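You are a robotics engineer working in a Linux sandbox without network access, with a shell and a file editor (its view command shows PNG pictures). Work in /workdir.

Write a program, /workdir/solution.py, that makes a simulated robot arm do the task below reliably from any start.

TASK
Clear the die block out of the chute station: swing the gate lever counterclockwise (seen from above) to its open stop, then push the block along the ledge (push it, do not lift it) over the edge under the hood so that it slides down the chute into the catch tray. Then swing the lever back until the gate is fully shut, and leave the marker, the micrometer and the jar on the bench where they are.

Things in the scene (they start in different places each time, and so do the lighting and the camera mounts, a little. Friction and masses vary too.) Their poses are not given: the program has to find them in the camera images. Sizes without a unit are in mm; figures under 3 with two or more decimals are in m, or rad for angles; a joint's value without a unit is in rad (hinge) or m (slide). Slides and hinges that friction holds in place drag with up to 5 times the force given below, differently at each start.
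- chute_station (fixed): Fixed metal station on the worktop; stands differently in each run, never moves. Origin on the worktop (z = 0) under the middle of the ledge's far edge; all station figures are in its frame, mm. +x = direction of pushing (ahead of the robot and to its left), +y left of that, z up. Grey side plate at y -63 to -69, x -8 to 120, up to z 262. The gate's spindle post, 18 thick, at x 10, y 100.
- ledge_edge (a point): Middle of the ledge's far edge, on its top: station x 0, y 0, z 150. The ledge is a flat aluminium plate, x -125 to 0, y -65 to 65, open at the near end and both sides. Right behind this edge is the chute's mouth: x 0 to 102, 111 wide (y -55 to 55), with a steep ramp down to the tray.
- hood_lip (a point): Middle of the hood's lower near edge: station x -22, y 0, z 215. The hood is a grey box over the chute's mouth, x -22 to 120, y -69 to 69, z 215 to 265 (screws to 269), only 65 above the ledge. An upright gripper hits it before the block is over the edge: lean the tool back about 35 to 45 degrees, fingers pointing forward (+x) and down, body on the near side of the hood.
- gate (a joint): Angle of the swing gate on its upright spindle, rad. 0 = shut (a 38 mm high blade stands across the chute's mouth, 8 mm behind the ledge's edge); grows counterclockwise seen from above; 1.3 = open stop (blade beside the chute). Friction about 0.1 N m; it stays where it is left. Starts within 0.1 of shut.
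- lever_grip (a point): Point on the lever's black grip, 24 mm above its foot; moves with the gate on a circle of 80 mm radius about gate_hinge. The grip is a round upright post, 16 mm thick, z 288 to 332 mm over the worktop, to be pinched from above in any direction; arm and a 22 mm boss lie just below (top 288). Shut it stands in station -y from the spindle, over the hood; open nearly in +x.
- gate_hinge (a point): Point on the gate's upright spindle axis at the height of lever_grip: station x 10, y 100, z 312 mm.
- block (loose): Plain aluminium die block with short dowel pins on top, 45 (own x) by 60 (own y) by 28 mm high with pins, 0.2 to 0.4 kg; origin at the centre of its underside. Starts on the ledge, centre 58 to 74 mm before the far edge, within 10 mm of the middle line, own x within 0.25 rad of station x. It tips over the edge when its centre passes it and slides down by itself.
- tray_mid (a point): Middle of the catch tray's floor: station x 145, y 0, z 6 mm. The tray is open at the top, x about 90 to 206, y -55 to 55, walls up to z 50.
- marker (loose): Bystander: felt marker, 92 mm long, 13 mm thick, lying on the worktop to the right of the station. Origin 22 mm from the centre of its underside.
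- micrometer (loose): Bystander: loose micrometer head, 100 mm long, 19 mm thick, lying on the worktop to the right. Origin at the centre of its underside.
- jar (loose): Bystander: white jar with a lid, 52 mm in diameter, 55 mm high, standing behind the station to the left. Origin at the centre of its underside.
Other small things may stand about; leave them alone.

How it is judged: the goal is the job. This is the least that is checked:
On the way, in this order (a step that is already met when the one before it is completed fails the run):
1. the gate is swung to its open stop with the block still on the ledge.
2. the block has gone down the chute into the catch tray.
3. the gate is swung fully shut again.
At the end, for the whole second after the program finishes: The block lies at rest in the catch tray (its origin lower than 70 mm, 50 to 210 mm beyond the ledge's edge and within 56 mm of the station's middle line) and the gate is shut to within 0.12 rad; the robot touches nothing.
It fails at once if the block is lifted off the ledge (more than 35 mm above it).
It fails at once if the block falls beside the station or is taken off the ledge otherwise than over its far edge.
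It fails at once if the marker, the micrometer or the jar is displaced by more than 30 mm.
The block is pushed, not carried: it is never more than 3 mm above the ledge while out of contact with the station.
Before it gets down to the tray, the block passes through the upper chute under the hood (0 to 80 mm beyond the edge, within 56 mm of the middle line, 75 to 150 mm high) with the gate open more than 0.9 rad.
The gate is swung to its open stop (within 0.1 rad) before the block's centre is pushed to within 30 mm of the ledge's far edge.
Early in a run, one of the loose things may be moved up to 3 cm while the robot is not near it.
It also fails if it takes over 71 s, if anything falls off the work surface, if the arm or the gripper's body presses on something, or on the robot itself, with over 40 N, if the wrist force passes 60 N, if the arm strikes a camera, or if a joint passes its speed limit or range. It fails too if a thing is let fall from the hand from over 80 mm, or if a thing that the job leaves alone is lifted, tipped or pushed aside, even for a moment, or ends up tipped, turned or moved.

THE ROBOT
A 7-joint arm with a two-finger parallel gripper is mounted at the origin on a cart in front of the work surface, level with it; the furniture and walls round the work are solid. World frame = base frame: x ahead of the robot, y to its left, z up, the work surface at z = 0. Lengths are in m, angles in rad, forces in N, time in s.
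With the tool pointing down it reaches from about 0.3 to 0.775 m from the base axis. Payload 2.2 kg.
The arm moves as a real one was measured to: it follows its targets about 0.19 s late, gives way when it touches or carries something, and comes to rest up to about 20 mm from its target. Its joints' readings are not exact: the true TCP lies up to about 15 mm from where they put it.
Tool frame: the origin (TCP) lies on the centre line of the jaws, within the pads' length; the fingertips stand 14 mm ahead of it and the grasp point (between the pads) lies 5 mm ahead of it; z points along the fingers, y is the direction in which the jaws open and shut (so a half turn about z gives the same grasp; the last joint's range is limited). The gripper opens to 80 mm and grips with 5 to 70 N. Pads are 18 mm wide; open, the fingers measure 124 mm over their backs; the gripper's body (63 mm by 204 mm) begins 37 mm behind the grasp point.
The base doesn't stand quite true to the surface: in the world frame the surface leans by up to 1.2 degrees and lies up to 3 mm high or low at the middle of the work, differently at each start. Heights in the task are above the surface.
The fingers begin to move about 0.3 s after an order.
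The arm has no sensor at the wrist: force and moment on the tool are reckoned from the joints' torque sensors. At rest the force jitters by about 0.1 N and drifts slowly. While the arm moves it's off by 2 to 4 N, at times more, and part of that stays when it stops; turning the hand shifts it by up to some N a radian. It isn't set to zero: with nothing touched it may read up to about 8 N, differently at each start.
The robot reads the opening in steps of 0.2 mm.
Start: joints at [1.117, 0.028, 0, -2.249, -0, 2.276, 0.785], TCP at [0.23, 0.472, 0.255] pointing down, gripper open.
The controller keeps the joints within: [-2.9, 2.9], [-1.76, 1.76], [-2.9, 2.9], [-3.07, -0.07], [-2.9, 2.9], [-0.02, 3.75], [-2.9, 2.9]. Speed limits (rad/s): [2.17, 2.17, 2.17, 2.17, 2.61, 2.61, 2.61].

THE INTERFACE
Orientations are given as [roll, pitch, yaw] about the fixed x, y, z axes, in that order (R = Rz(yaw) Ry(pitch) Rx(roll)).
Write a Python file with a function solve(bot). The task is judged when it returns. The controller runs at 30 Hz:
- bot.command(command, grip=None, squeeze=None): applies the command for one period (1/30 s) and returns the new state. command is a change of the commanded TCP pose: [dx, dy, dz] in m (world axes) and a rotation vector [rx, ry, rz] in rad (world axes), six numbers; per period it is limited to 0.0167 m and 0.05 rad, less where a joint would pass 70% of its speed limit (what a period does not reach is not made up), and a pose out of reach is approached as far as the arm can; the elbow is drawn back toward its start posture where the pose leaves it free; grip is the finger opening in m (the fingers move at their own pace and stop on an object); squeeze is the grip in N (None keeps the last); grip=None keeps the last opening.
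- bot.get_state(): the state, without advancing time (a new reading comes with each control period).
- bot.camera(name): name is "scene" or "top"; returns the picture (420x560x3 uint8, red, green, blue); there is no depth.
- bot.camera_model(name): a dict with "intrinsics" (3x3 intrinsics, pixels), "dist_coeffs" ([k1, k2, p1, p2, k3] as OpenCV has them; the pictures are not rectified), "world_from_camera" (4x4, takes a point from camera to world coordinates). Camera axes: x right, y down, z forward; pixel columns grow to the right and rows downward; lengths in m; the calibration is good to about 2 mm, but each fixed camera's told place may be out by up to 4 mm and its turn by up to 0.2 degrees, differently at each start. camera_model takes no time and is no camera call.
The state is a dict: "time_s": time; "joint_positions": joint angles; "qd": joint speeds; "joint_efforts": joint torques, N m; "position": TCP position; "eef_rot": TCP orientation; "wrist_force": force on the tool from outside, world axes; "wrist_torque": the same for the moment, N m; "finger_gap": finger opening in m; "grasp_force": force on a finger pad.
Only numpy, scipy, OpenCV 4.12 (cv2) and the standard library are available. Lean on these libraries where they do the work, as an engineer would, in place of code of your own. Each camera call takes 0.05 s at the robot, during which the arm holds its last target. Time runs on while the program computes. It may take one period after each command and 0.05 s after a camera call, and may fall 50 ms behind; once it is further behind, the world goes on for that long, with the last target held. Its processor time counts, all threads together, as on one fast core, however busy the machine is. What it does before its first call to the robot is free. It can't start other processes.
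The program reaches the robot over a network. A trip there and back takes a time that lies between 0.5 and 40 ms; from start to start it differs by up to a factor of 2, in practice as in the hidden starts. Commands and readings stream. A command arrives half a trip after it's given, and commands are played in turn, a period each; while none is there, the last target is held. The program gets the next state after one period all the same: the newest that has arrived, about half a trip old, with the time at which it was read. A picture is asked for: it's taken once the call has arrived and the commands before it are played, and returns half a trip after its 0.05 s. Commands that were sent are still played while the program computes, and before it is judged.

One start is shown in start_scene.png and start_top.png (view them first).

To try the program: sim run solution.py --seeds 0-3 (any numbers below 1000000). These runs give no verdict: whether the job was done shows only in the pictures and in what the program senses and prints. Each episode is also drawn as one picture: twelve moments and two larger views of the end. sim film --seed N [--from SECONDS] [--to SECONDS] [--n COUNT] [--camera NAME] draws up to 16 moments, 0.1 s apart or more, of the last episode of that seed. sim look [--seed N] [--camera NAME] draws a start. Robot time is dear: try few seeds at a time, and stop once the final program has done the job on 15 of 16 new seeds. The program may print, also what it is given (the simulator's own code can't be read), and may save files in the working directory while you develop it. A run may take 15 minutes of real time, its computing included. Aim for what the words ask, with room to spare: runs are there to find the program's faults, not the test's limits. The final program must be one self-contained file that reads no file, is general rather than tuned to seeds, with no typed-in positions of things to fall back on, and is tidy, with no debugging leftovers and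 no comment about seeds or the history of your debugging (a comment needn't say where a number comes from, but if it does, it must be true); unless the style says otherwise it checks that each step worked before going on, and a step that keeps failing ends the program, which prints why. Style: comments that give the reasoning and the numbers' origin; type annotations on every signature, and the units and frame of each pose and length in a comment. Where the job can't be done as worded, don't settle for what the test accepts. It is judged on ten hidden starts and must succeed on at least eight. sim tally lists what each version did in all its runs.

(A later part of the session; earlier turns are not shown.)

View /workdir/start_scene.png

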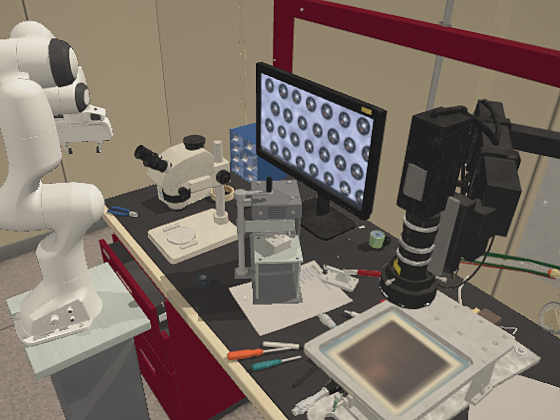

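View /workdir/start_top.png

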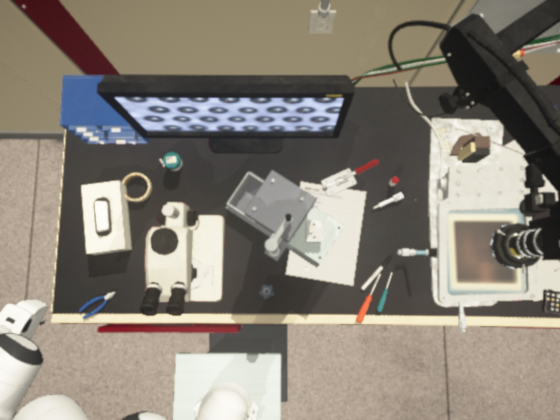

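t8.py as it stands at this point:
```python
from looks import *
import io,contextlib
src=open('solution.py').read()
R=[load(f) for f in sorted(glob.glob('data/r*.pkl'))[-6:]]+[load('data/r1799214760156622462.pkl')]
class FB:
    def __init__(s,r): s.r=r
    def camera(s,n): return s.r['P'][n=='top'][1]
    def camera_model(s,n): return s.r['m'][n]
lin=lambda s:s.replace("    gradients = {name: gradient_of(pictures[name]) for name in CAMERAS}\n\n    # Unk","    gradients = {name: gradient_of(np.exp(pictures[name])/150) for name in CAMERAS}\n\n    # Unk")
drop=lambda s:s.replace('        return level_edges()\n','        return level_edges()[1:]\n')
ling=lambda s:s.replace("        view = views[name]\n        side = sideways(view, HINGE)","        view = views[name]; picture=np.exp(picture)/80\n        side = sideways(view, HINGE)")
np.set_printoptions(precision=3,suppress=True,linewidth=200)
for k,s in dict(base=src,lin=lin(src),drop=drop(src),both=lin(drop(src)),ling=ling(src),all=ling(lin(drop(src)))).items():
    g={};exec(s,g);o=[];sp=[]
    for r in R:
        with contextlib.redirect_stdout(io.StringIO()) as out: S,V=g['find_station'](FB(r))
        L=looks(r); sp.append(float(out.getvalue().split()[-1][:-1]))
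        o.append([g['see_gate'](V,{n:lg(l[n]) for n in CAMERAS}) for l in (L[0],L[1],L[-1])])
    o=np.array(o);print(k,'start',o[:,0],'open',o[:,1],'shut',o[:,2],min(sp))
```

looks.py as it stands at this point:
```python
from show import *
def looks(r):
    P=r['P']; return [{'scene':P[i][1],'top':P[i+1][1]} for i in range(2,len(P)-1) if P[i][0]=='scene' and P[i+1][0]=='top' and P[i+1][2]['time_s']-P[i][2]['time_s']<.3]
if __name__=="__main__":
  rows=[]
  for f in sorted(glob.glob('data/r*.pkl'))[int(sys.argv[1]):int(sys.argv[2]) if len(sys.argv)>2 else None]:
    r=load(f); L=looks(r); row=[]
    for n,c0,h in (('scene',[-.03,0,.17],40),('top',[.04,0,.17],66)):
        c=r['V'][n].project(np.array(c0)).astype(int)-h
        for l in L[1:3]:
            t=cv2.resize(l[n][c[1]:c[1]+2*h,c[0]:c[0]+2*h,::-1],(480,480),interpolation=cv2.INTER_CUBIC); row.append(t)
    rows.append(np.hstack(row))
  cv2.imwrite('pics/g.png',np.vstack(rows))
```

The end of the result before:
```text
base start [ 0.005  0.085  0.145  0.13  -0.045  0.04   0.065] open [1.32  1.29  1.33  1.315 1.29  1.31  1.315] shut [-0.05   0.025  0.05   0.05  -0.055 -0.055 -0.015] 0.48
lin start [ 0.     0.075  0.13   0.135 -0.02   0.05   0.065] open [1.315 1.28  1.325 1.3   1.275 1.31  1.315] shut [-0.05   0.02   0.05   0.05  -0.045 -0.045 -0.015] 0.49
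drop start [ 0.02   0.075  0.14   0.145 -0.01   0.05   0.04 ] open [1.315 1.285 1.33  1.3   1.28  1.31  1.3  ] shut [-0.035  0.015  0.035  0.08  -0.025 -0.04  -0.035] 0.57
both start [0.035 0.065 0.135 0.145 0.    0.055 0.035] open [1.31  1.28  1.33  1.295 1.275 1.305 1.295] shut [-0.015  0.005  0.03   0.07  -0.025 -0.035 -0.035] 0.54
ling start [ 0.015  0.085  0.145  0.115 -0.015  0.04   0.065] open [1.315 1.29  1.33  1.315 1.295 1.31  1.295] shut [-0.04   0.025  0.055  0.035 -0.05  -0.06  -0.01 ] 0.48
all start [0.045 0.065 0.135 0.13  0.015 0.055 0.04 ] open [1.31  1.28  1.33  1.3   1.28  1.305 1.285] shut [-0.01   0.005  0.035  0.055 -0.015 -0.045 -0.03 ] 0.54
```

```bash
cd /workdir; cat > t9.py <<'E'
exec(open('t8.py').read().split("np.set_print")[0])
g={};exec(lin(drop(src)),g);rows=[]
for n in CAMERAS:
  T=[]
  for r in (R[2],R[3],R[5]):
    S,V=g['find_station'](FB(r)); im=r['P'][n=='top'][1]; print(V[n].shift,Rotation.from_matrix(S[:3,:3]).as_euler('xyz'))
    c=V[n].project(np.array([0,0,.21])).astype(int)-60
    t=cv2.resize(im[c[1]:c[1]+120,c[0]:c[0]+120,::-1],None,fx=6,fy=6,interpolation=cv2.INTER_CUBIC)
    for u in (V[n].project(edge_points(station_edges(n,V[n]),.008)[0])-c+.5)*6-.5: cv2.circle(t,tuple(np.round(u).astype(int)),2,(0,0,255),-1)
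    T.append(t)
  rows.append(np.hstack(T))
cv2.imwrite('pics/g.png',np.vstack(rows))
E
python3 t9.py
```

View /workdir/pics/g.png

```text
station at x 0.573 m, y -0.139 m, yaw 0.99 rad (edge support 0.67)
[-0.63440865 -1.41371807] [8.62952422e-03 5.37827269e-04 9.92243880e-01]
station at x 0.534 m, y -0.161 m, yaw 1.23 rad (edge support 0.64)
[ 0.19805749 -0.36757086] [-0.00993237 -0.00857219  1.22664258]
station at x 0.522 m, y -0.155 m, yaw 0.96 rad (edge support 0.64)
[-0.03962537  0.62781635] [-0.01005199  0.01457511  0.96289742]
station at x 0.573 m, y -0.139 m, yaw 0.99 rad (edge support 0.67)
[0.15626334 0.34073319] [8.62952422e-03 5.37827269e-04 9.92243880e-01]
station at x 0.534 m, y -0.161 m, yaw 1.23 rad (edge support 0.64)
[-0.09249314  0.1210066 ] [-0.00993237 -0.00857219  1.22664258]
station at x 0.522 m, y -0.155 m, yaw 0.96 rad (edge support 0.64)
[1.15117057 0.68007306] [-0.01005199  0.01457511  0.96289742]
```

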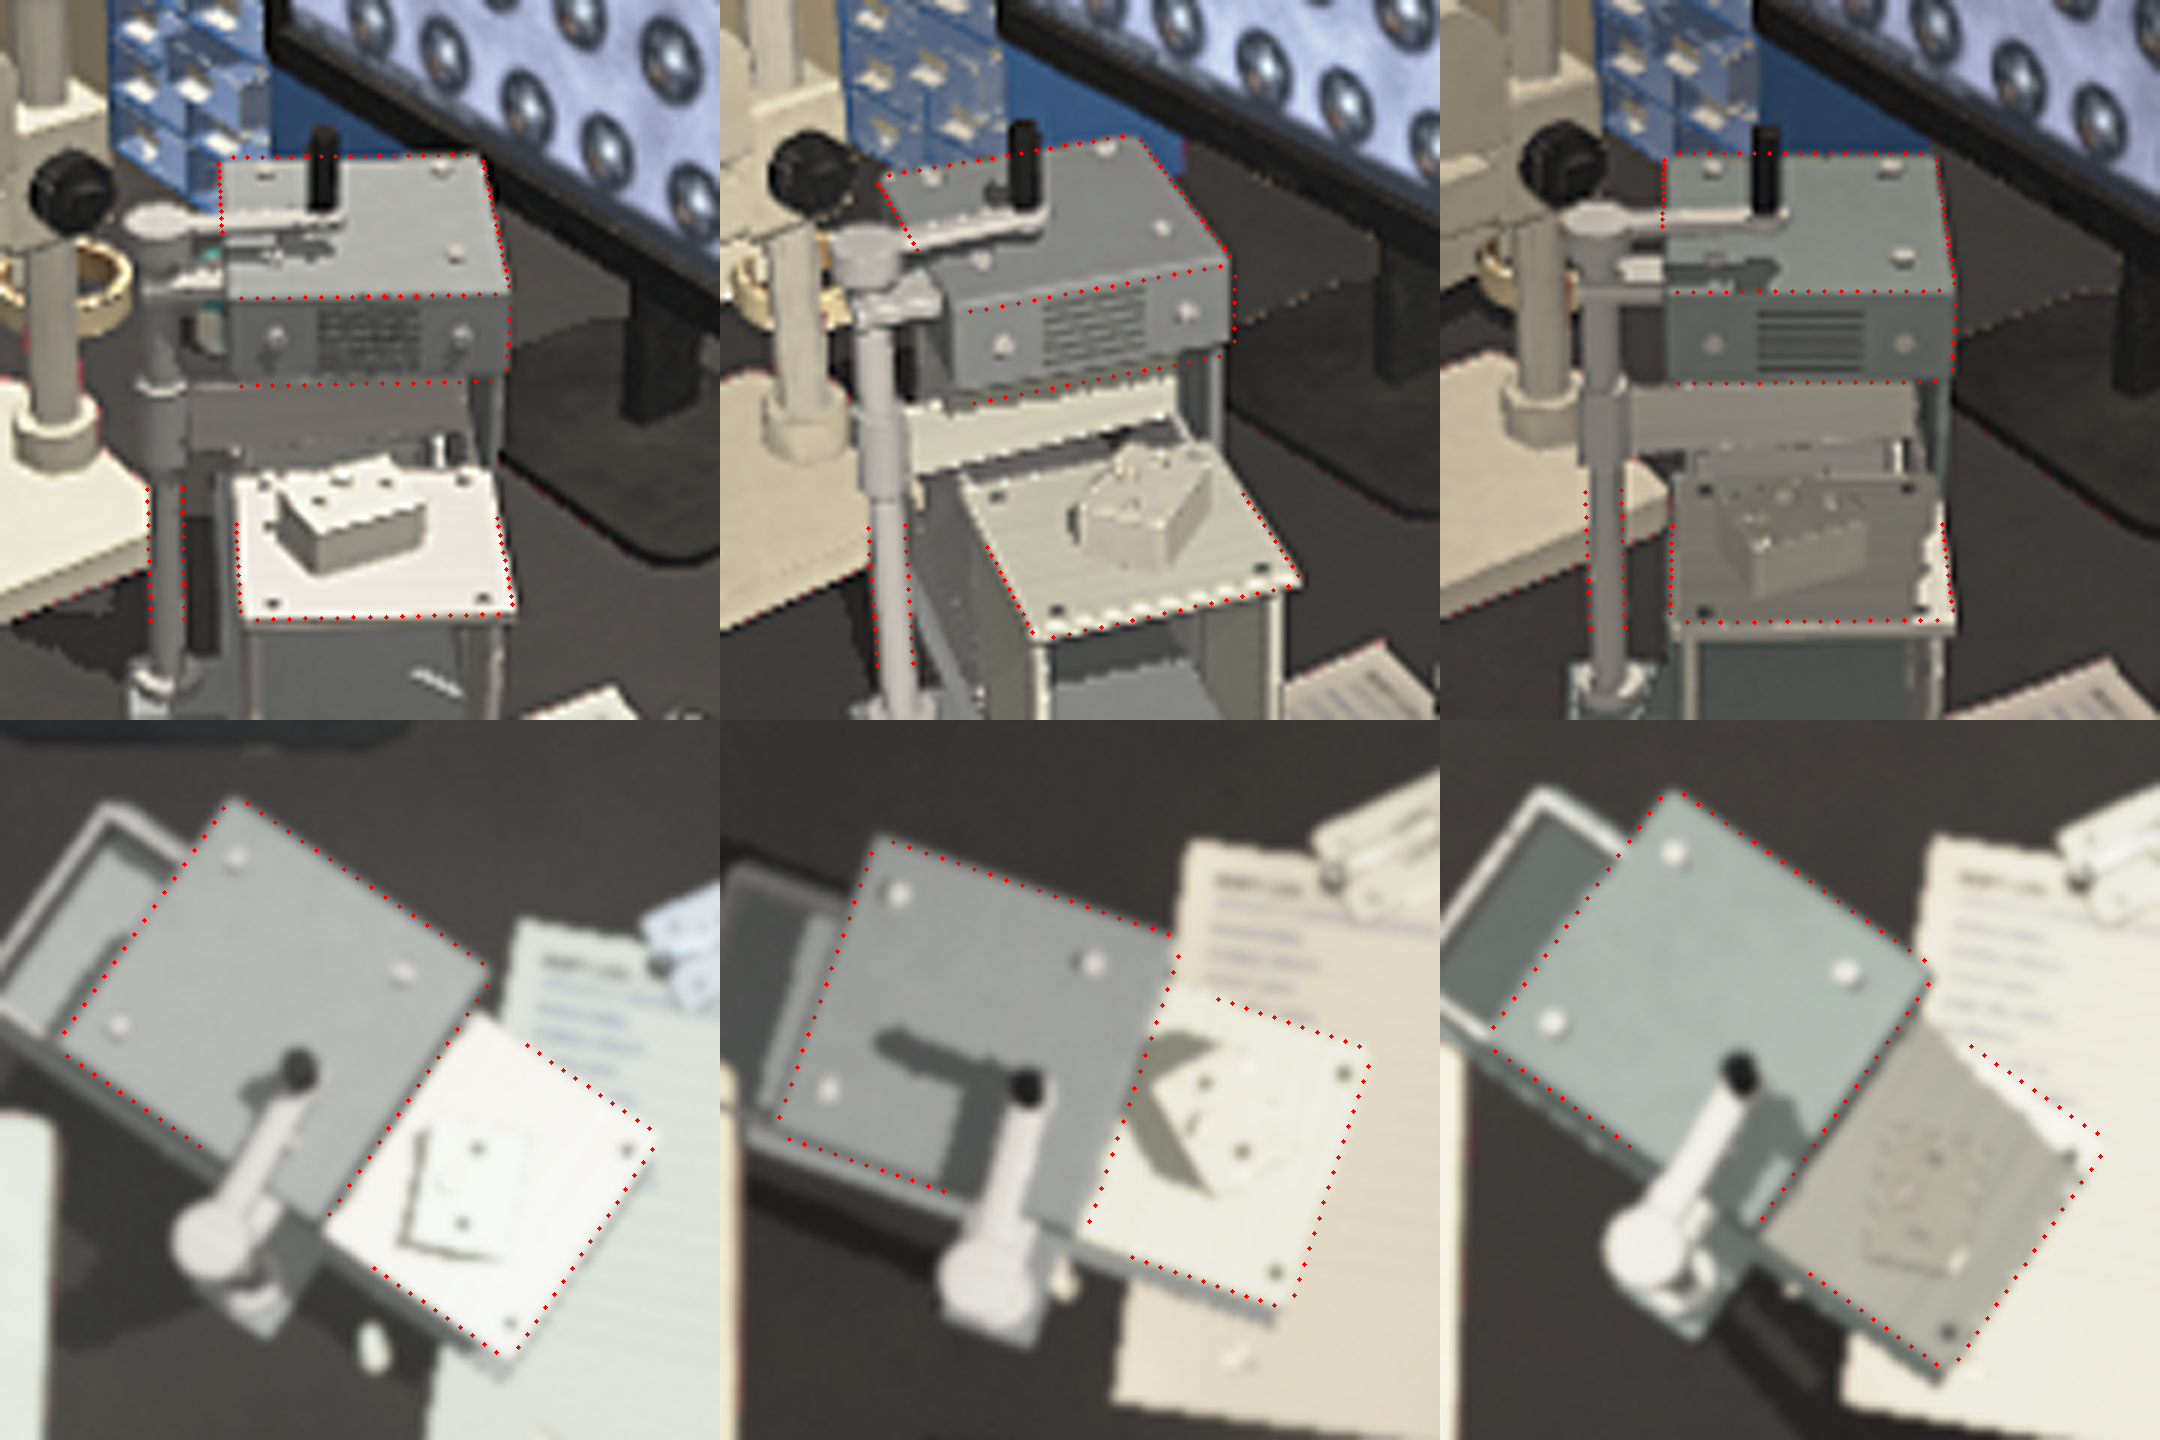

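```bash
cd /workdir; awk 'length>100{print FILENAME": "FNR": "length}' solution.py; sed -n '1,125p;345,700p' solution.py
```

```text
solution.py: 95: 101
solution.py: 358: 103
solution.py: 522: 101
"""Clear the die block out of the chute station.

1. Fit the station's outline to both camera pictures.
2. Pinch the lever's grip and swing the gate to its open stop.
3. Push the block over the edge with the tool leaning back under the hood.
4. Swing the gate shut and move clear.

The joint readings misplace the hand by up to 15 mm, differently in each posture, so the hand is
located against the station itself before it is used: by sight when upright, by touch and sight
when leaning.

Lengths are in m, angles in rad, forces in N and times in s. Positions and orientations are in the
station frame (origin on the worktop under the middle of the ledge's far edge, +x the direction of
pushing, z up) unless a comment names another frame. Pixels are (column, row).
"""
from collections import deque
from typing import Any, Callable, NamedTuple

import cv2
import numpy as np
from scipy.optimize import least_squares
from scipy.spatial.transform import Rotation

cv2.setNumThreads(1)  # The time of all threads counts, so more of them gain nothing.

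Array = np.ndarray

# The station, from the task's figures (m, station frame).
LEDGE_Z, LEDGE_NEAR_X, LEDGE_HALF_Y = 0.150, -0.125, 0.065
HOOD_NEAR_X, HOOD_FAR_X, HOOD_HALF_Y = -0.022, 0.120, 0.069
HOOD_LOW_Z, HOOD_TOP_Z = 0.215, 0.265
HINGE = np.array([0.010, 0.100, 0.312])
POST_RADIUS, LEVER_RADIUS = 0.009, 0.080
GRIP_RADIUS, GRIP_FOOT_Z = 0.008, 0.288
GATE_SHUT, GATE_OPEN = 0.0, 1.3  # rad
BLOCK_HALF = np.array([0.0225, 0.030])  # m, along the block's own x and y
BLOCK_HEIGHT = 0.025  # m without the pins, as fitted to the pictures

# The gripper, from the task's figures (m, tool frame).
TIP_Z, PAD_HALF_WIDTH = 0.014, 0.009
BODY_Z, BODY_HALF_THICKNESS = -0.032, 0.0315
FINGERS_DOWN = Rotation.from_euler("x", np.pi)  # In the station frame; the jaws open along y.

# Lever work. With the TCP at PINCH_Z the fingertips are 14 mm above the lever's boss and the
# gripper's body is 16 mm above the grip's top; at HOVER_Z the fingertips clear the grip by 29 mm.
PINCH_Z, HOVER_Z = 0.316, 0.375
PINCH_OPENING, PINCH_FORCE = 0.070, 20.0  # m, N

# Pushing. The task's steepest suggested lean reaches farthest under the hood. Half-open fingers
# touch the block on both sides of its centre, so it cannot slip off even when met corner first.
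LEANING = Rotation.from_euler("y", -45, degrees=True) * FINGERS_DOWN
TIP_LOWEST = LEANING.apply([-PAD_HALF_WIDTH, 0, TIP_Z])  # These three: m from the leaning TCP.
TIP_FOREMOST = LEANING.apply([PAD_HALF_WIDTH, 0, TIP_Z])
BODY_FOREMOST = LEANING.apply([BODY_HALF_THICKNESS, 0, BODY_Z])
PUSH_OPENING = 0.032
LEDGE_CLEARANCE, HOOD_CLEARANCE = 0.007, 0.005  # m, under the fingertips and ahead of the body

# Over the microscope that stands left of the station, the arm is out of both cameras' way.
TRAVEL_Z = 0.46
LOOKOUT = np.array([0.22, 0.26, TRAVEL_Z])

RATE = 30  # Hz
LAG_PERIODS = 7  # The arm's 0.19 s lag plus the network trip.
CAMERAS = ("scene", "top")
UP = np.array([0.0, 0.0, 1.0])


class StepFailed(Exception):
    """A step did not work; the message says why."""


# ---------------------------------------------------------------------------------------------
# Geometry

def pose_matrix(position: Array, rpy: Array) -> Array:
    """4x4 pose from a position (m) and roll, pitch, yaw (rad), in the frame they are given in."""
    pose = np.eye(4)
    pose[:3, :3] = Rotation.from_euler("xyz", rpy).as_matrix()
    pose[:3, 3] = position
    return pose


def upright(yaw: float) -> Rotation:
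    """The tool's orientation with the fingers down and the jaws turned `yaw` (rad) from y."""
    return Rotation.from_euler("z", yaw) * FINGERS_DOWN


def grip_position(angle: float | Array) -> Array:
    """Position (m) of the lever's grip at one or many gate angles (rad)."""
    angle = np.asarray(angle)
    return HINGE + LEVER_RADIUS * np.stack([np.sin(angle), -np.cos(angle), 0 * angle], -1)


def pinch_pose(angle: float, z: float) -> tuple[Array, Rotation]:
    """TCP pose at height `z` (m) on the grip at a gate angle (rad), jaws along the grip's travel."""
    return np.array([*grip_position(angle)[:2], z]), upright(angle - np.pi / 2)


def block_corners(pose: Array) -> Array:
    """Counterclockwise corners (m) of the block's underside for a pose (x m, y m, yaw rad)."""
    own = np.array([[1, 1, 0], [-1, 1, 0], [-1, -1, 0], [1, -1, 0]]) * [*BLOCK_HALF, 0]
    return Rotation.from_euler("z", pose[2]).apply(own) + [pose[0], pose[1], LEDGE_Z]


# ---------------------------------------------------------------------------------------------
# Pictures

class View(NamedTuple):
    """A camera that projects points given in some frame (at first the world's)."""
    intrinsics: Array  # 3x3, pixels
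    distortion: Array  # k1, k2, p1, p2, k3
    camera_from_frame: Array  # 4x4, m
    shift: Array  # Pixels; takes up the error in the camera's told pose.

    def of(self, pose: Array, shift: Array) -> "View":
        """The same camera for points in the frame that has the 4x4 `pose` in the present one."""
        return View(self.intrinsics, self.distortion, self.camera_from_frame @ pose, shift)

    def eye(self) -> Array:
        """The camera's position (m) in the frame."""
        return np.linalg.inv(self.camera_from_frame)[:3, 3]

    def project(self, points: Array) -> Array:
        """Pixels of points (..., 3; m in the frame)."""
        in_camera = points.reshape(-1, 3) @ self.camera_from_frame[:3, :3].T
    edges = []
    for start, end in zip(corners, np.roll(corners, -1, axis=0)):
        edges.append((start + up, end + up))
        if with_sides and np.cross(end - start, UP) @ (eye - start) > 0:
            edges += [(start, end), (start, start + up), (end, end + up)]
    return np.array(edges)


def ledge_gradients(views: dict[str, View], pictures: dict[str, Array]) -> dict[str, Array]:
    """Gradients inside the visible ledge only, so that the station's own edges do not count."""
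    gradients = {}
    for name, far_x in (("scene", 0.0), ("top", HOOD_NEAR_X - 0.008)):
        x, y, z = LEDGE_NEAR_X, LEDGE_HALF_Y, LEDGE_Z
        outline = views[name].project(np.array([[x, -y, z], [far_x, -y, z], [far_x, y, z], [x, y, z]]))
        mask = np.zeros(pictures[name].shape, np.uint8)
        cv2.fillConvexPoly(mask, np.round(outline).astype(np.int32), 1)
        gradients[name] = gradient_of(pictures[name]) * cv2.erode(mask, np.ones((5, 5)))[..., None]
    return gradients


def block_support(views: dict[str, View], gradients: dict[str, Array], places: Array,
                  yaw: float) -> Array:
    """Edge support for a block at each of `places` (n, 2; m) with the given yaw (rad).

    Of the two level edge directions the weaker counts, so that a straight shadow cannot pass for
    the block. From above it hardly differs from the ledge, so the view of its sides counts more.
    """
    centres = np.column_stack([places, np.full(len(places), LEDGE_Z + BLOCK_HEIGHT / 2)])
    middle = centres.mean(axis=0)
    support = np.zeros((3, len(places)))  # Edges along the block's own x, y and z.
    for name, weight in (("scene", 0.7), ("top", 0.3)):
        view = views[name]
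        edges = block_edges(np.array([*middle[:2], yaw]), view.eye(), name == "scene")
        points, tangents = edge_points(edges, 0.007)
        pixels, normals = project_edges(view, points, tangents)
        moves = view.project(centres) - view.project(middle)  # Nearly a pure shift in pixels.
        each = edge_support(gradients[name], pixels + moves[:, None], normals)
        axes = np.abs(Rotation.from_euler("z", -yaw).apply(tangents)).argmax(axis=1)
        for axis in np.unique(axes):
            support[axis] += weight * each[:, axes == axis].mean(axis=1)
    return 0.75 * support[:2].min(axis=0) + 0.25 * support[2]


def see_block(views: dict[str, View], gradients: dict[str, Array]) -> tuple[Array, float]:
    """The likeliest block pose on the whole ledge (x m, y m, yaw rad) and its edge support.

    All yaws are tried, as the block stands turned farther than the task's 0.25 rad.
    """
    def search(xs: Array, ys: Array, yaws: Array) -> tuple[Array, float]:
        places = np.dstack(np.meshgrid(xs, ys)).reshape(-1, 2)
        support = np.array([block_support(views, gradients, places, yaw) for yaw in yaws])
        # In deep shadow the evidence is faint; a near tie then goes to the task's starting range.
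        usual = (np.abs(places - [-0.066, 0.0]) < 0.013).all(axis=1)
        turn, place = np.unravel_index((support + 0.04 * usual).argmax(), support.shape)
        return np.array([*places[place], yaws[turn]]), float(support[turn, place])

    rough, _ = search(np.arange(-0.110, -0.005, 0.002), np.arange(-0.044, 0.045, 0.002),
                      np.radians(np.arange(-90, 90, 5)))
    span = np.linspace(-1, 1, 13)
    return search(rough[0] + 0.003 * span, rough[1] + 0.003 * span, rough[2] + 0.09 * span)


def leftover_support(views: dict[str, View], before: dict[str, Array], after: dict[str, Array],
                     block: Array) -> float:
    """Edge support for a block still on the ledge, from its gradients before and after a push.

    It would stand either at its old pose `block` (x m, y m, yaw rad) or on edges that are new.
    Shadows and scratches are not new, as both pictures are taken with the arm in the same place.
    """
    fresh = {}
    for name, gradient in after.items():
        change = np.linalg.norm(gradient - before[name], axis=2, keepdims=True)
        fresh[name] = gradient * (change > 0.5 * np.linalg.norm(gradient, axis=2, keepdims=True))
    unmoved = block_support(views, after, block[None, :2], block[2])[0]
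    return max(float(unmoved), see_block(views, fresh)[1])


def see_pads(view: View, picture: Array, position: Array, rotation: Rotation,
             directions: Array) -> Array:
    """How far (m) the shut fingers are from the TCP pose given, along two unit `directions`.

    The shut pads are a black patch 14 mm wide between white fingers, with brighter ground beyond
    their tips. The search covers the 15 mm of reading error and the cameras' error.
    """
    facing = np.sign(rotation.inv().apply(view.eye() - position)[0])

    def patch(ys: Array, zs: Array) -> Array:  # m, tool frame
        points = [[facing * PAD_HALF_WIDTH, y, z] for y in ys for z in zs]
        return view.project(position + rotation.apply(points))

    across, along = np.linspace(-0.006, 0.006, 7), np.linspace(-0.001, TIP_Z - 0.001, 7)
    rim = np.array([0.008, 0.0095, 0.011])
    regions = [patch(across, along), patch(rim, along), patch(-rim, along),
               patch(across, TIP_Z + np.array([0.001, 0.0025, 0.004]))]
    offsets = np.mgrid[-0.024:0.0241:0.0005, -0.024:0.0241:0.0005].reshape(2, -1).T @ directions
    moves = (view.project(position + offsets) - view.project(position))[:, None]
    pads, left, right, beyond = (sample(picture, r + moves).mean(axis=1) for r in regions)
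    contrast = (left + right + beyond) / 3 - pads
    best = contrast.argmax()
    if contrast[best] < 0.25:
        raise StepFailed(f"the finger pads were not found (contrast {contrast[best]:.2f})")
    print(f"pads seen {np.round(1000 * offsets[best], 1)} mm from where expected "
          f"(contrast {contrast[best]:.2f})")
    return offsets[best]


# ---------------------------------------------------------------------------------------------
# Moving

class Arm:
    """Moves the TCP in the station frame, making up for reading error and joint friction."""

    def __init__(self, bot: Any, station: Array) -> None:
        """`station` is the station's 4x4 pose (m) in the world frame."""
        self.bot = bot
        self.origin, self.axes = station[:3, 3], Rotation.from_matrix(station[:3, :3])
        self.state = bot.get_state()
        self.bias = np.zeros(3)  # m, true position minus the position read
        self.trim = np.zeros(3)  # m, added to the target to overcome the joints' friction
        self.target, self.target_rotation = self.position(), self.rotation()
        self.sent = self.target  # m, the controller's target in terms of the readings
        self.recent = deque([self.target], maxlen=LAG_PERIODS)

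    def position(self) -> Array:
        """The TCP's position (m), corrected by the bias."""
        return self.axes.inv().apply(self.state["position"] - self.origin) + self.bias

    def rotation(self) -> Rotation:
        return self.axes.inv() * Rotation.from_euler("xyz", self.state["eef_rot"])

    def force(self) -> Array:
        """Force on the tool (N). It has an offset, so only its changes mean anything."""
        return self.axes.inv().apply(self.state["wrist_force"])

    def set_bias(self, bias: Array) -> None:
        """Adopt a new bias (m) without moving the arm."""
        self.target = self.target + bias - self.bias
        self.recent = deque([self.target], maxlen=LAG_PERIODS)
        self.bias = bias

    def step(self, position: Array, rotation: Rotation, trim_axes: Array = np.zeros(3),
             grip: float | None = None) -> None:
        """Aim at a pose (m) for one period, integrating the error on the axes marked with 1."""
        error = self.recent[0] - self.position()
        self.trim = np.clip(self.trim + 0.1 * trim_axes * error, -0.015, 0.015)
        send = position - self.bias + self.trim
        turn = (rotation * self.target_rotation.inv()).as_rotvec()
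        change = np.concatenate([self.axes.apply(send - self.sent), self.axes.apply(turn)])
        self.state = self.bot.command(change, grip=grip, squeeze=PINCH_FORCE)
        self.sent, self.target, self.target_rotation = send, position, rotation
        self.recent.append(position)

    def set_fingers(self, opening: float) -> None:
        """Order a finger opening (m); the fingers get there during the moves that follow."""
        self.step(self.target, self.target_rotation, grip=opening)

    def wait(self, seconds: float) -> None:
        for _ in range(round(seconds * RATE)):
            self.step(self.target, self.target_rotation)

    def wait_for_gap(self, gap: float) -> bool:
        """Hold until the fingers are within 3 mm of `gap` (m) and still; False after 2 s."""
        gaps = deque(maxlen=4)
        for _ in range(2 * RATE):
            gaps.append(self.state["finger_gap"])
            if len(gaps) == gaps.maxlen and np.ptp(gaps) < 0.0005 and abs(gaps[-1] - gap) < 0.003:
                return True
            self.wait(1 / RATE)
        return False

    def glide(self, position: Array, rotation: Rotation, seconds: float,
              force_limit: float = np.inf) -> None:
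        """Ease the target along a straight line to a pose (m); a force change (N) ends it."""
        start, first, unloaded = self.target, self.target_rotation, self.force()
        turn = (rotation * first.inv()).as_rotvec()
        for u in np.linspace(0, 1, int(np.ceil(seconds * RATE)) + 1)[1:]:
            eased = u * u * (3 - 2 * u)
            self.step(start + eased * (position - start), Rotation.from_rotvec(eased * turn) * first)
            if np.linalg.norm(self.force() - unloaded) > force_limit:
                self.relax()
                raise StepFailed("the hand met something on its way")

    def move(self, position: Array, rotation: Rotation | None = None, speed: float = 0.25,
             force_limit: float = 20.0) -> None:
        """Move through free space to a pose (m) at a mean `speed` (m/s) at most."""
        rotation = self.target_rotation if rotation is None else rotation
        distance = np.linalg.norm(position - self.target)
        angle = (rotation * self.target_rotation.inv()).magnitude()
        # At a mean 0.8 rad/s the peak stays below the speeds at which the controller cuts steps.
        self.glide(position, rotation, max(distance / speed, angle / 0.8, 0.4), force_limit)

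    def rise(self, z: float, speed: float = 0.25) -> None:
        """Go straight up to the height `z` (m) unless already there."""
        if self.target[2] < z - 0.005:
            self.move(np.array([*self.target[:2], z]), speed=speed)

    def settle(self, tolerance: float = 0.0015) -> None:
        """Trim the target until the TCP rests within `tolerance` (m) of it, for 1.5 s at most."""
        self.wait(LAG_PERIODS / RATE)
        for _ in range(round(1.5 * RATE)):
            if np.linalg.norm(self.target - self.position()) < tolerance:
                return
            self.step(self.target, self.target_rotation, np.ones(3))
        if np.linalg.norm(self.target - self.position()) > 0.008:
            raise StepFailed("the arm does not reach its target")

    def relax(self) -> None:
        """Bring the target back to where the hand is, which takes the load off a contact."""
        self.glide(self.position(), self.rotation(), 0.3)


# ---------------------------------------------------------------------------------------------
# The job

class Job:
    """The steps of the task, each with its check."""

    def __init__(self, bot: Any) -> None:
        self.bot = bot
        station, self.views = find_station(bot)
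        self.arm = Arm(bot, station)
        self.upright_bias = np.zeros(3)  # m, Arm.bias with the fingers pointing down
        self.pictures = take_pictures(bot)  # The latest with the arm out of the way.
        self.gate = see_gate(self.views, self.pictures)  # rad, as last seen

    def look(self) -> None:
        """Take the arm out of the way, then take new pictures and read the gate's angle."""
        self.arm.rise(HOVER_Z)
        self.arm.move(LOOKOUT, FINGERS_DOWN, speed=0.3)
        self.arm.wait(0.2)
        self.pictures = take_pictures(self.bot)
        self.gate = see_gate(self.views, self.pictures)

    def locate_pads(self, camera: str, directions: Array) -> None:
        """Correct the arm's bias along two unit `directions` from a picture of the shut pads."""
        arm = self.arm
        arm.wait(0.4)
        if not arm.wait_for_gap(0.0):
            raise StepFailed("the fingers do not shut")
        picture = take_picture(self.bot, camera)
        arm.wait(1 / RATE)
        offset = see_pads(self.views[camera], picture, arm.position(), arm.rotation(), directions)
        arm.set_bias(arm.bias + offset)

    def locate_upright_hand(self) -> None:
        """Come over the station and locate the upright hand across the scene camera's sight.

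        The error along the line of sight stays unknown. It lies roughly along the shut lever's
        travel, where the open jaws have 27 mm to spare on either side.
        """
        arm, view = self.arm, self.views["scene"]
        # Seen from the camera, the pads are to stand before a plain part of the hood's top, well
        # beside the black grip.
        ground = np.array([0.055, -0.035, HOOD_TOP_Z])
        sight = (view.eye() - ground) / np.linalg.norm(view.eye() - ground)
        pads = ground + sight * (0.355 - HOOD_TOP_Z) / sight[2]
        side = sideways(view, ground)
        facing = upright(np.arctan2(-sight[1], -sight[0]))

        arm.set_fingers(0.0)
        arm.rise(TRAVEL_Z)
        arm.move(np.array([*pads[:2], TRAVEL_Z]), facing, speed=0.3)
        arm.move(pads + TIP_Z / 2 * UP, speed=0.15)
        self.locate_pads("scene", np.array([side, np.cross(sight, side)]))
        self.upright_bias = arm.bias

    def pinch(self) -> None:
        """From free space above the station, take hold of the lever's grip."""
        arm = self.arm
        arm.set_bias(self.upright_bias)
        arm.set_fingers(PINCH_OPENING)
        arm.move(*pinch_pose(self.gate, HOVER_Z))
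        if not arm.wait_for_gap(PINCH_OPENING):
            raise StepFailed("the fingers do not open")
        arm.move(*pinch_pose(self.gate, PINCH_Z), speed=0.07, force_limit=12.0)
        arm.settle()
        arm.set_fingers(0.0)
        if not arm.wait_for_gap(2 * GRIP_RADIUS):
            raise StepFailed(f"the grip was missed (gap {1000 * arm.state['finger_gap']:.1f} mm)")

    def swing(self, stop: float) -> None:
        """Carry the pinched grip round until the stop at the angle `stop` (rad) is felt.

        The arm gives way by about 1 mm per N, so the target has to lead the hand against the
        gate's friction. The stop shows as a hand that stands still while the target goes on.
        The hand turns with the lever throughout, or the pads would hold the lever back.
        """
        arm, angle = self.arm, self.gate
        sense = 1.0 if stop == GATE_OPEN else -1.0
        unloaded, speed = arm.force(), 0.0
        reached = deque(maxlen=round(0.4 * RATE))
        while True:
            spoke = (arm.position() - HINGE) * [1, 1, 0]
            reached.append(np.arctan2(spoke[0], -spoke[1]))
            left = sense * (stop - reached[-1])
            lead = sense * (angle - reached[-1])
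            load = np.linalg.norm(arm.force() - unloaded)
            # 0.25 rad of lead is 20 mm: enough for the greatest drag (0.5 N m, 6 N) twice over.
            still = len(reached) == reached.maxlen and np.ptp(reached) < 0.008
            at_stop = still and lead > 0.25 and left < 0.25
            if at_stop or lead > 0.55 or load > 25.0 or left < -0.25:
                break
            if arm.state["finger_gap"] < GRIP_RADIUS:
                raise StepFailed("the grip slipped out of the fingers")
            # The grip holds the hand on its circle, so a reading off the circle is reading error.
            arm.set_bias(arm.bias + 0.1 * spoke * (LEVER_RADIUS / np.linalg.norm(spoke) - 1))
            speed = min(speed + 1.5 / RATE, np.clip(1.5 * left, 0.2, 0.65))  # rad/s
            angle += sense * speed / RATE
            arm.step(*pinch_pose(angle, PINCH_Z))
        arm.relax()
        self.upright_bias = arm.bias
        print(f"lever stopped with the hand at {reached[-1]:.2f} rad, under {load:.0f} N")

    def set_gate(self, stop: float) -> None:
        """Swing the gate to the stop at the angle `stop` (rad), let go and check by sight."""
        arm = self.arm
        try:
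            self.pinch()
            self.swing(stop)
        finally:
            arm.set_fingers(PINCH_OPENING)
            arm.wait_for_gap(PINCH_OPENING)
            arm.rise(HOVER_Z, speed=0.12)
            self.look()
        print(f"gate seen at {self.gate:.2f} rad")
        short = stop - self.gate if stop == GATE_OPEN else self.gate - stop
        if short > 0.08:  # rad; inside the task's 0.1, outside the pictures' scatter of 0.05.
            raise StepFailed(f"the gate is not at its stop at {stop} rad")

    def locate_leaning_hand(self) -> None:
        """Lean the tool and locate it: in height by touch, then in x and y by the top camera.

        The touch is on the hood, where the block cannot be in the way. The picture is taken over
        the bright ledge, where the hand stays.
        """
        arm = self.arm
        spot = np.array([0.008, -0.012, HOOD_TOP_Z]) - TIP_LOWEST  # Clear of screws and lever.
        arm.set_fingers(0.0)
        arm.move(np.array([*spot[:2], HOVER_Z]), LEANING)
        arm.move(spot + 0.025 * UP, speed=0.12)
        arm.wait(0.3)
        unloaded, heights = arm.force(), deque(maxlen=6)
        while True:
            arm.step(arm.target - 0.025 / RATE * UP, LEANING)
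            heights.append(arm.position()[2])
            pressed = arm.force()[2] - unloaded[2]
            # Motion alone can show 4 N, so a light touch counts only once the hand has stopped.
            if pressed > 12.0 or (pressed > 5.0 and np.ptp(heights) < 0.0005):
                break
            if arm.target[2] < spot[2] - 0.040:
                raise StepFailed("the hood was not felt")
        arm.set_bias(arm.bias + (spot[2] - heights[-1]) * UP)
        print(f"hood felt {1000 * (heights[-1] - spot[2]):.1f} mm above where expected")

        arm.glide(spot + 0.025 * UP, LEANING, 0.5)
        arm.move(np.array([-0.085, 0.0, arm.target[2]]), speed=0.15)
```

```bash
cd /workdir; python3 - <<'E'
s=open('solution.py').read()
def rep(a,b):
    global s
    assert s.count(a)==1,a
    s=s.replace(a,b)
rep("jaws along the grip's travel.","jaws along its travel.")
rep("""        outline = views[name].project(np.array([[x, -y, z], [far_x, -y, z], [far_x, y, z], [x, y, z]]))
""","""        corners = np.array([[x, -y, z], [far_x, -y, z], [far_x, y, z], [x, y, z]])
""")
rep("np.round(outline).astype(np.int32)","np.round(views[name].project(corners)).astype(np.int32)")
rep("""            self.step(start + eased * (position - start), Rotation.from_rotvec(eased * turn) * first)
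""","""            turned = Rotation.from_rotvec(eased * turn) * first
            self.step(start + eased * (position - start), turned)
""")
rep("so it cannot slip off even when met corner first.","which keeps it in line even when met corner first.")
open('solution.py','w').write(s)
E
awk 'length>100' solution.py; sim run solution.py --seeds 100-107
```

```text
seed 100: ran (45.74 s, 0.7 s of it while the program computed)
  peaks (forces smoothed over 0.04 s; joint_speed as a share of its limit): {'wrist_N': 11.21, 'joint_speed': 0.57}
  printed:
    station at x 0.571 m, y -0.151 m, yaw 0.96 rad (edge support 0.66)
    pads seen [-0.5  0.  -0.9] mm from where expected (contrast 0.66)
    lever stopped with the hand at 1.26 rad, under 9 N
    gate seen at 1.30 rad
    block at x -55 mm, y 0 mm, yaw 0.82 rad (edge support 0.42)
    hood felt 3.3 mm above where expected
    pads seen [-4.  2.  0.] mm from where expected (contrast 0.48)
    pushed until the fingertips were at x -11 mm
    edge support for a block left on the ledge: 0.05
    lever stopped with the hand at -0.01 rad, under 11 N
    gate seen at -0.02 rad
    done: the block has left the ledge down the chute and the gate is shut
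seed 101: ran (46.64 s, 0.72 s of it while the program computed)
  peaks (forces smoothed over 0.04 s; joint_speed as a share of its limit): {'wrist_N': 11.19, 'joint_speed': 0.55}
  printed:
    station at x 0.576 m, y -0.166 m, yaw 1.25 rad (edge support 0.65)
    pads seen [2.  4.  0.9] mm from where expected (contrast 0.72)
    lever stopped with the hand at 1.31 rad, under 7 N
    gate seen at 1.31 rad
    block at x -63 mm, y 9 mm, yaw 0.58 rad (edge support 0.45)
    hood felt 4.6 mm above where expected
    pads seen [ 1.5 -3.5  0. ] mm from where expected (contrast 0.65)
    pushed until the fingertips were at x -11 mm
    edge support for a block left on the ledge: 0.03
    lever stopped with the hand at -0.02 rad, under 7 N
    gate seen at 0.03 rad
    done: the block has left the ledge down the chute and the gate is shut
seed 102: ran (46.05 s, 0.74 s of it while the program computed)
  peaks (forces smoothed over 0.04 s; joint_speed as a share of its limit): {'wrist_N': 9.88, 'joint_speed': 0.55}
  printed:
    station at x 0.524 m, y -0.132 m, yaw 1.01 rad (edge support 0.67)
    pads seen [1.1 1.9 1.8] mm from where expected (contrast 0.62)
    lever stopped with the hand at 1.25 rad, under 11 N
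    gate seen at 1.29 rad
    block at x -73 mm, y 1 mm, yaw 0.61 rad (edge support 0.44)
    hood felt 4.5 mm above where expected
    pads seen [-3.5  1.5  0. ] mm from where expected (contrast 0.55)
    pushed until the fingertips were at x -11 mm
    edge support for a block left on the ledge: 0.05
    lever stopped with the hand at -0.04 rad, under 10 N
    gate seen at -0.04 rad
    done: the block has left the ledge down the chute and the gate is shut
seed 103: ran (45.31 s, 0.68 s of it while the program computed)
  peaks (forces smoothed over 0.04 s; joint_speed as a share of its limit): {'wrist_N': 11.6, 'joint_speed': 0.67}
  printed:
    station at x 0.540 m, y -0.177 m, yaw 1.38 rad (edge support 0.61)
    pads seen [ 1.4  3.2 -0.4] mm from where expected (contrast 0.65)
    lever stopped with the hand at 1.30 rad, under 9 N
    gate seen at 1.30 rad
    block at x -58 mm, y -11 mm, yaw 0.68 rad (edge support 0.44)
    hood felt 4.3 mm above where expected
    pads seen [ 3.  -3.5  0. ] mm from where expected (contrast 0.69)
    pushed until the fingertips were at x -11 mm
    edge support for a block left on the ledge: 0.06
    lever stopped with the hand at -0.04 rad, under 10 N
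    gate seen at 0.01 rad
    done: the block has left the ledge down the chute and the gate is shut
seed 104: ran (47.49 s, 0.75 s of it while the program computed)
  peaks (forces smoothed over 0.04 s; joint_speed as a share of its limit): {'wrist_N': 10.22, 'joint_speed': 0.55}
  printed:
    station at x 0.568 m, y -0.141 m, yaw 1.01 rad (edge support 0.68)
    pads seen [-0.   4.  -0.9] mm from where expected (contrast 0.59)
    lever stopped with the hand at 1.27 rad, under 9 N
    gate seen at 1.31 rad
    block at x -64 mm, y 4 mm, yaw 0.55 rad (edge support 0.52)
    hood felt 3.7 mm above where expected
    pads seen [-5.5  0.   0. ] mm from where expected (contrast 0.65)
    pushed until the fingertips were at x -11 mm
    edge support for a block left on the ledge: 0.05
    lever stopped with the hand at 0.00 rad, under 9 N
    gate seen at -0.03 rad
    done: the block has left the ledge down the chute and the gate is shut
seed 105: ran (45.72 s, 0.72 s of it while the program computed)
  peaks (forces smoothed over 0.04 s; joint_speed as a share of its limit): {'wrist_N': 10.19, 'joint_speed': 0.53}
  printed:
    station at x 0.562 m, y -0.105 m, yaw 1.20 rad (edge support 0.63)
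    pads seen [1.4 2.7 1.3] mm from where expected (contrast 0.57)
    lever stopped with the hand at 1.23 rad, under 12 N
    gate seen at 1.29 rad
    block at x -64 mm, y -8 mm, yaw 0.67 rad (edge support 0.46)
    hood felt 7.4 mm above where expected
    pads seen [-2.  4.  0.] mm from where expected (contrast 0.66)
    pushed until the fingertips were at x -11 mm
    edge support for a block left on the ledge: 0.06
    lever stopped with the hand at -0.08 rad, under 8 N
    gate seen at -0.05 rad
    done: the block has left the ledge down the chute and the gate is shut
seed 106: ran (47.18 s, 0.7 s of it while the program computed)
  peaks (forces smoothed over 0.04 s; joint_speed as a share of its limit): {'wrist_N': 11.02, 'joint_speed': 0.54}
  printed:
    station at x 0.576 m, y -0.201 m, yaw 1.18 rad (edge support 0.65)
    pads seen [1.4 3.7 0.4] mm from where expected (contrast 0.58)
    lever stopped with the hand at 1.30 rad, under 7 N
    gate seen at 1.28 rad
    block at x -56 mm, y -9 mm, yaw 0.41 rad (edge support 0.44)
    hood felt 1.6 mm above where expected
    pads seen [-0.5 -3.   0. ] mm from where expected (contrast 0.59)
    pushed until the fingertips were at x -11 mm
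    edge support for a block left on the ledge: 0.05
    lever stopped with the hand at 0.01 rad, under 8 N
    gate seen at 0.02 rad
    done: the block has left the ledge down the chute and the gate is shut
seed 107: ran (46.77 s, 0.74 s of it while the program computed)
  peaks (forces smoothed over 0.04 s; joint_speed as a share of its limit): {'wrist_N': 11.7, 'joint_speed': 0.59}
  printed:
    station at x 0.562 m, y -0.158 m, yaw 1.32 rad (edge support 0.63)
    pads seen [-0.2  0.7 -0.9] mm from where expected (contrast 0.69)
    lever stopped with the hand at 1.31 rad, under 10 N
    gate seen at 1.30 rad
    block at x -63 mm, y -10 mm, yaw 0.84 rad (edge support 0.45)
    hood felt 4.0 mm above where expected
    pads seen [ 1.5 -4.5  0. ] mm from where expected (contrast 0.66)
    pushed until the fingertips were at x -11 mm
    edge support for a block left on the ledge: 0.07
    lever stopped with the hand at -0.02 rad, under 11 N
    gate seen at 0.02 rad
    done: the block has left the ledge down the chute and the gate is shut
seed 100 drawn, picture: /workdir/pics/film_34_100.png
seed 101 drawn, picture: /workdir/pics/film_34_101.png
seed 102 drawn, picture: /workdir/pics/film_34_102.png
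seed 103 drawn, picture: /workdir/pics/film_34_103.png
seed 104 drawn, picture: /workdir/pics/film_34_104.png
seed 105 drawn, picture: /workdir/pics/film_34_105.png
seed 106 drawn, picture: /workdir/pics/film_34_106.png
seed 107 drawn, picture: /workdir/pics/film_34_107.png
8 run
```

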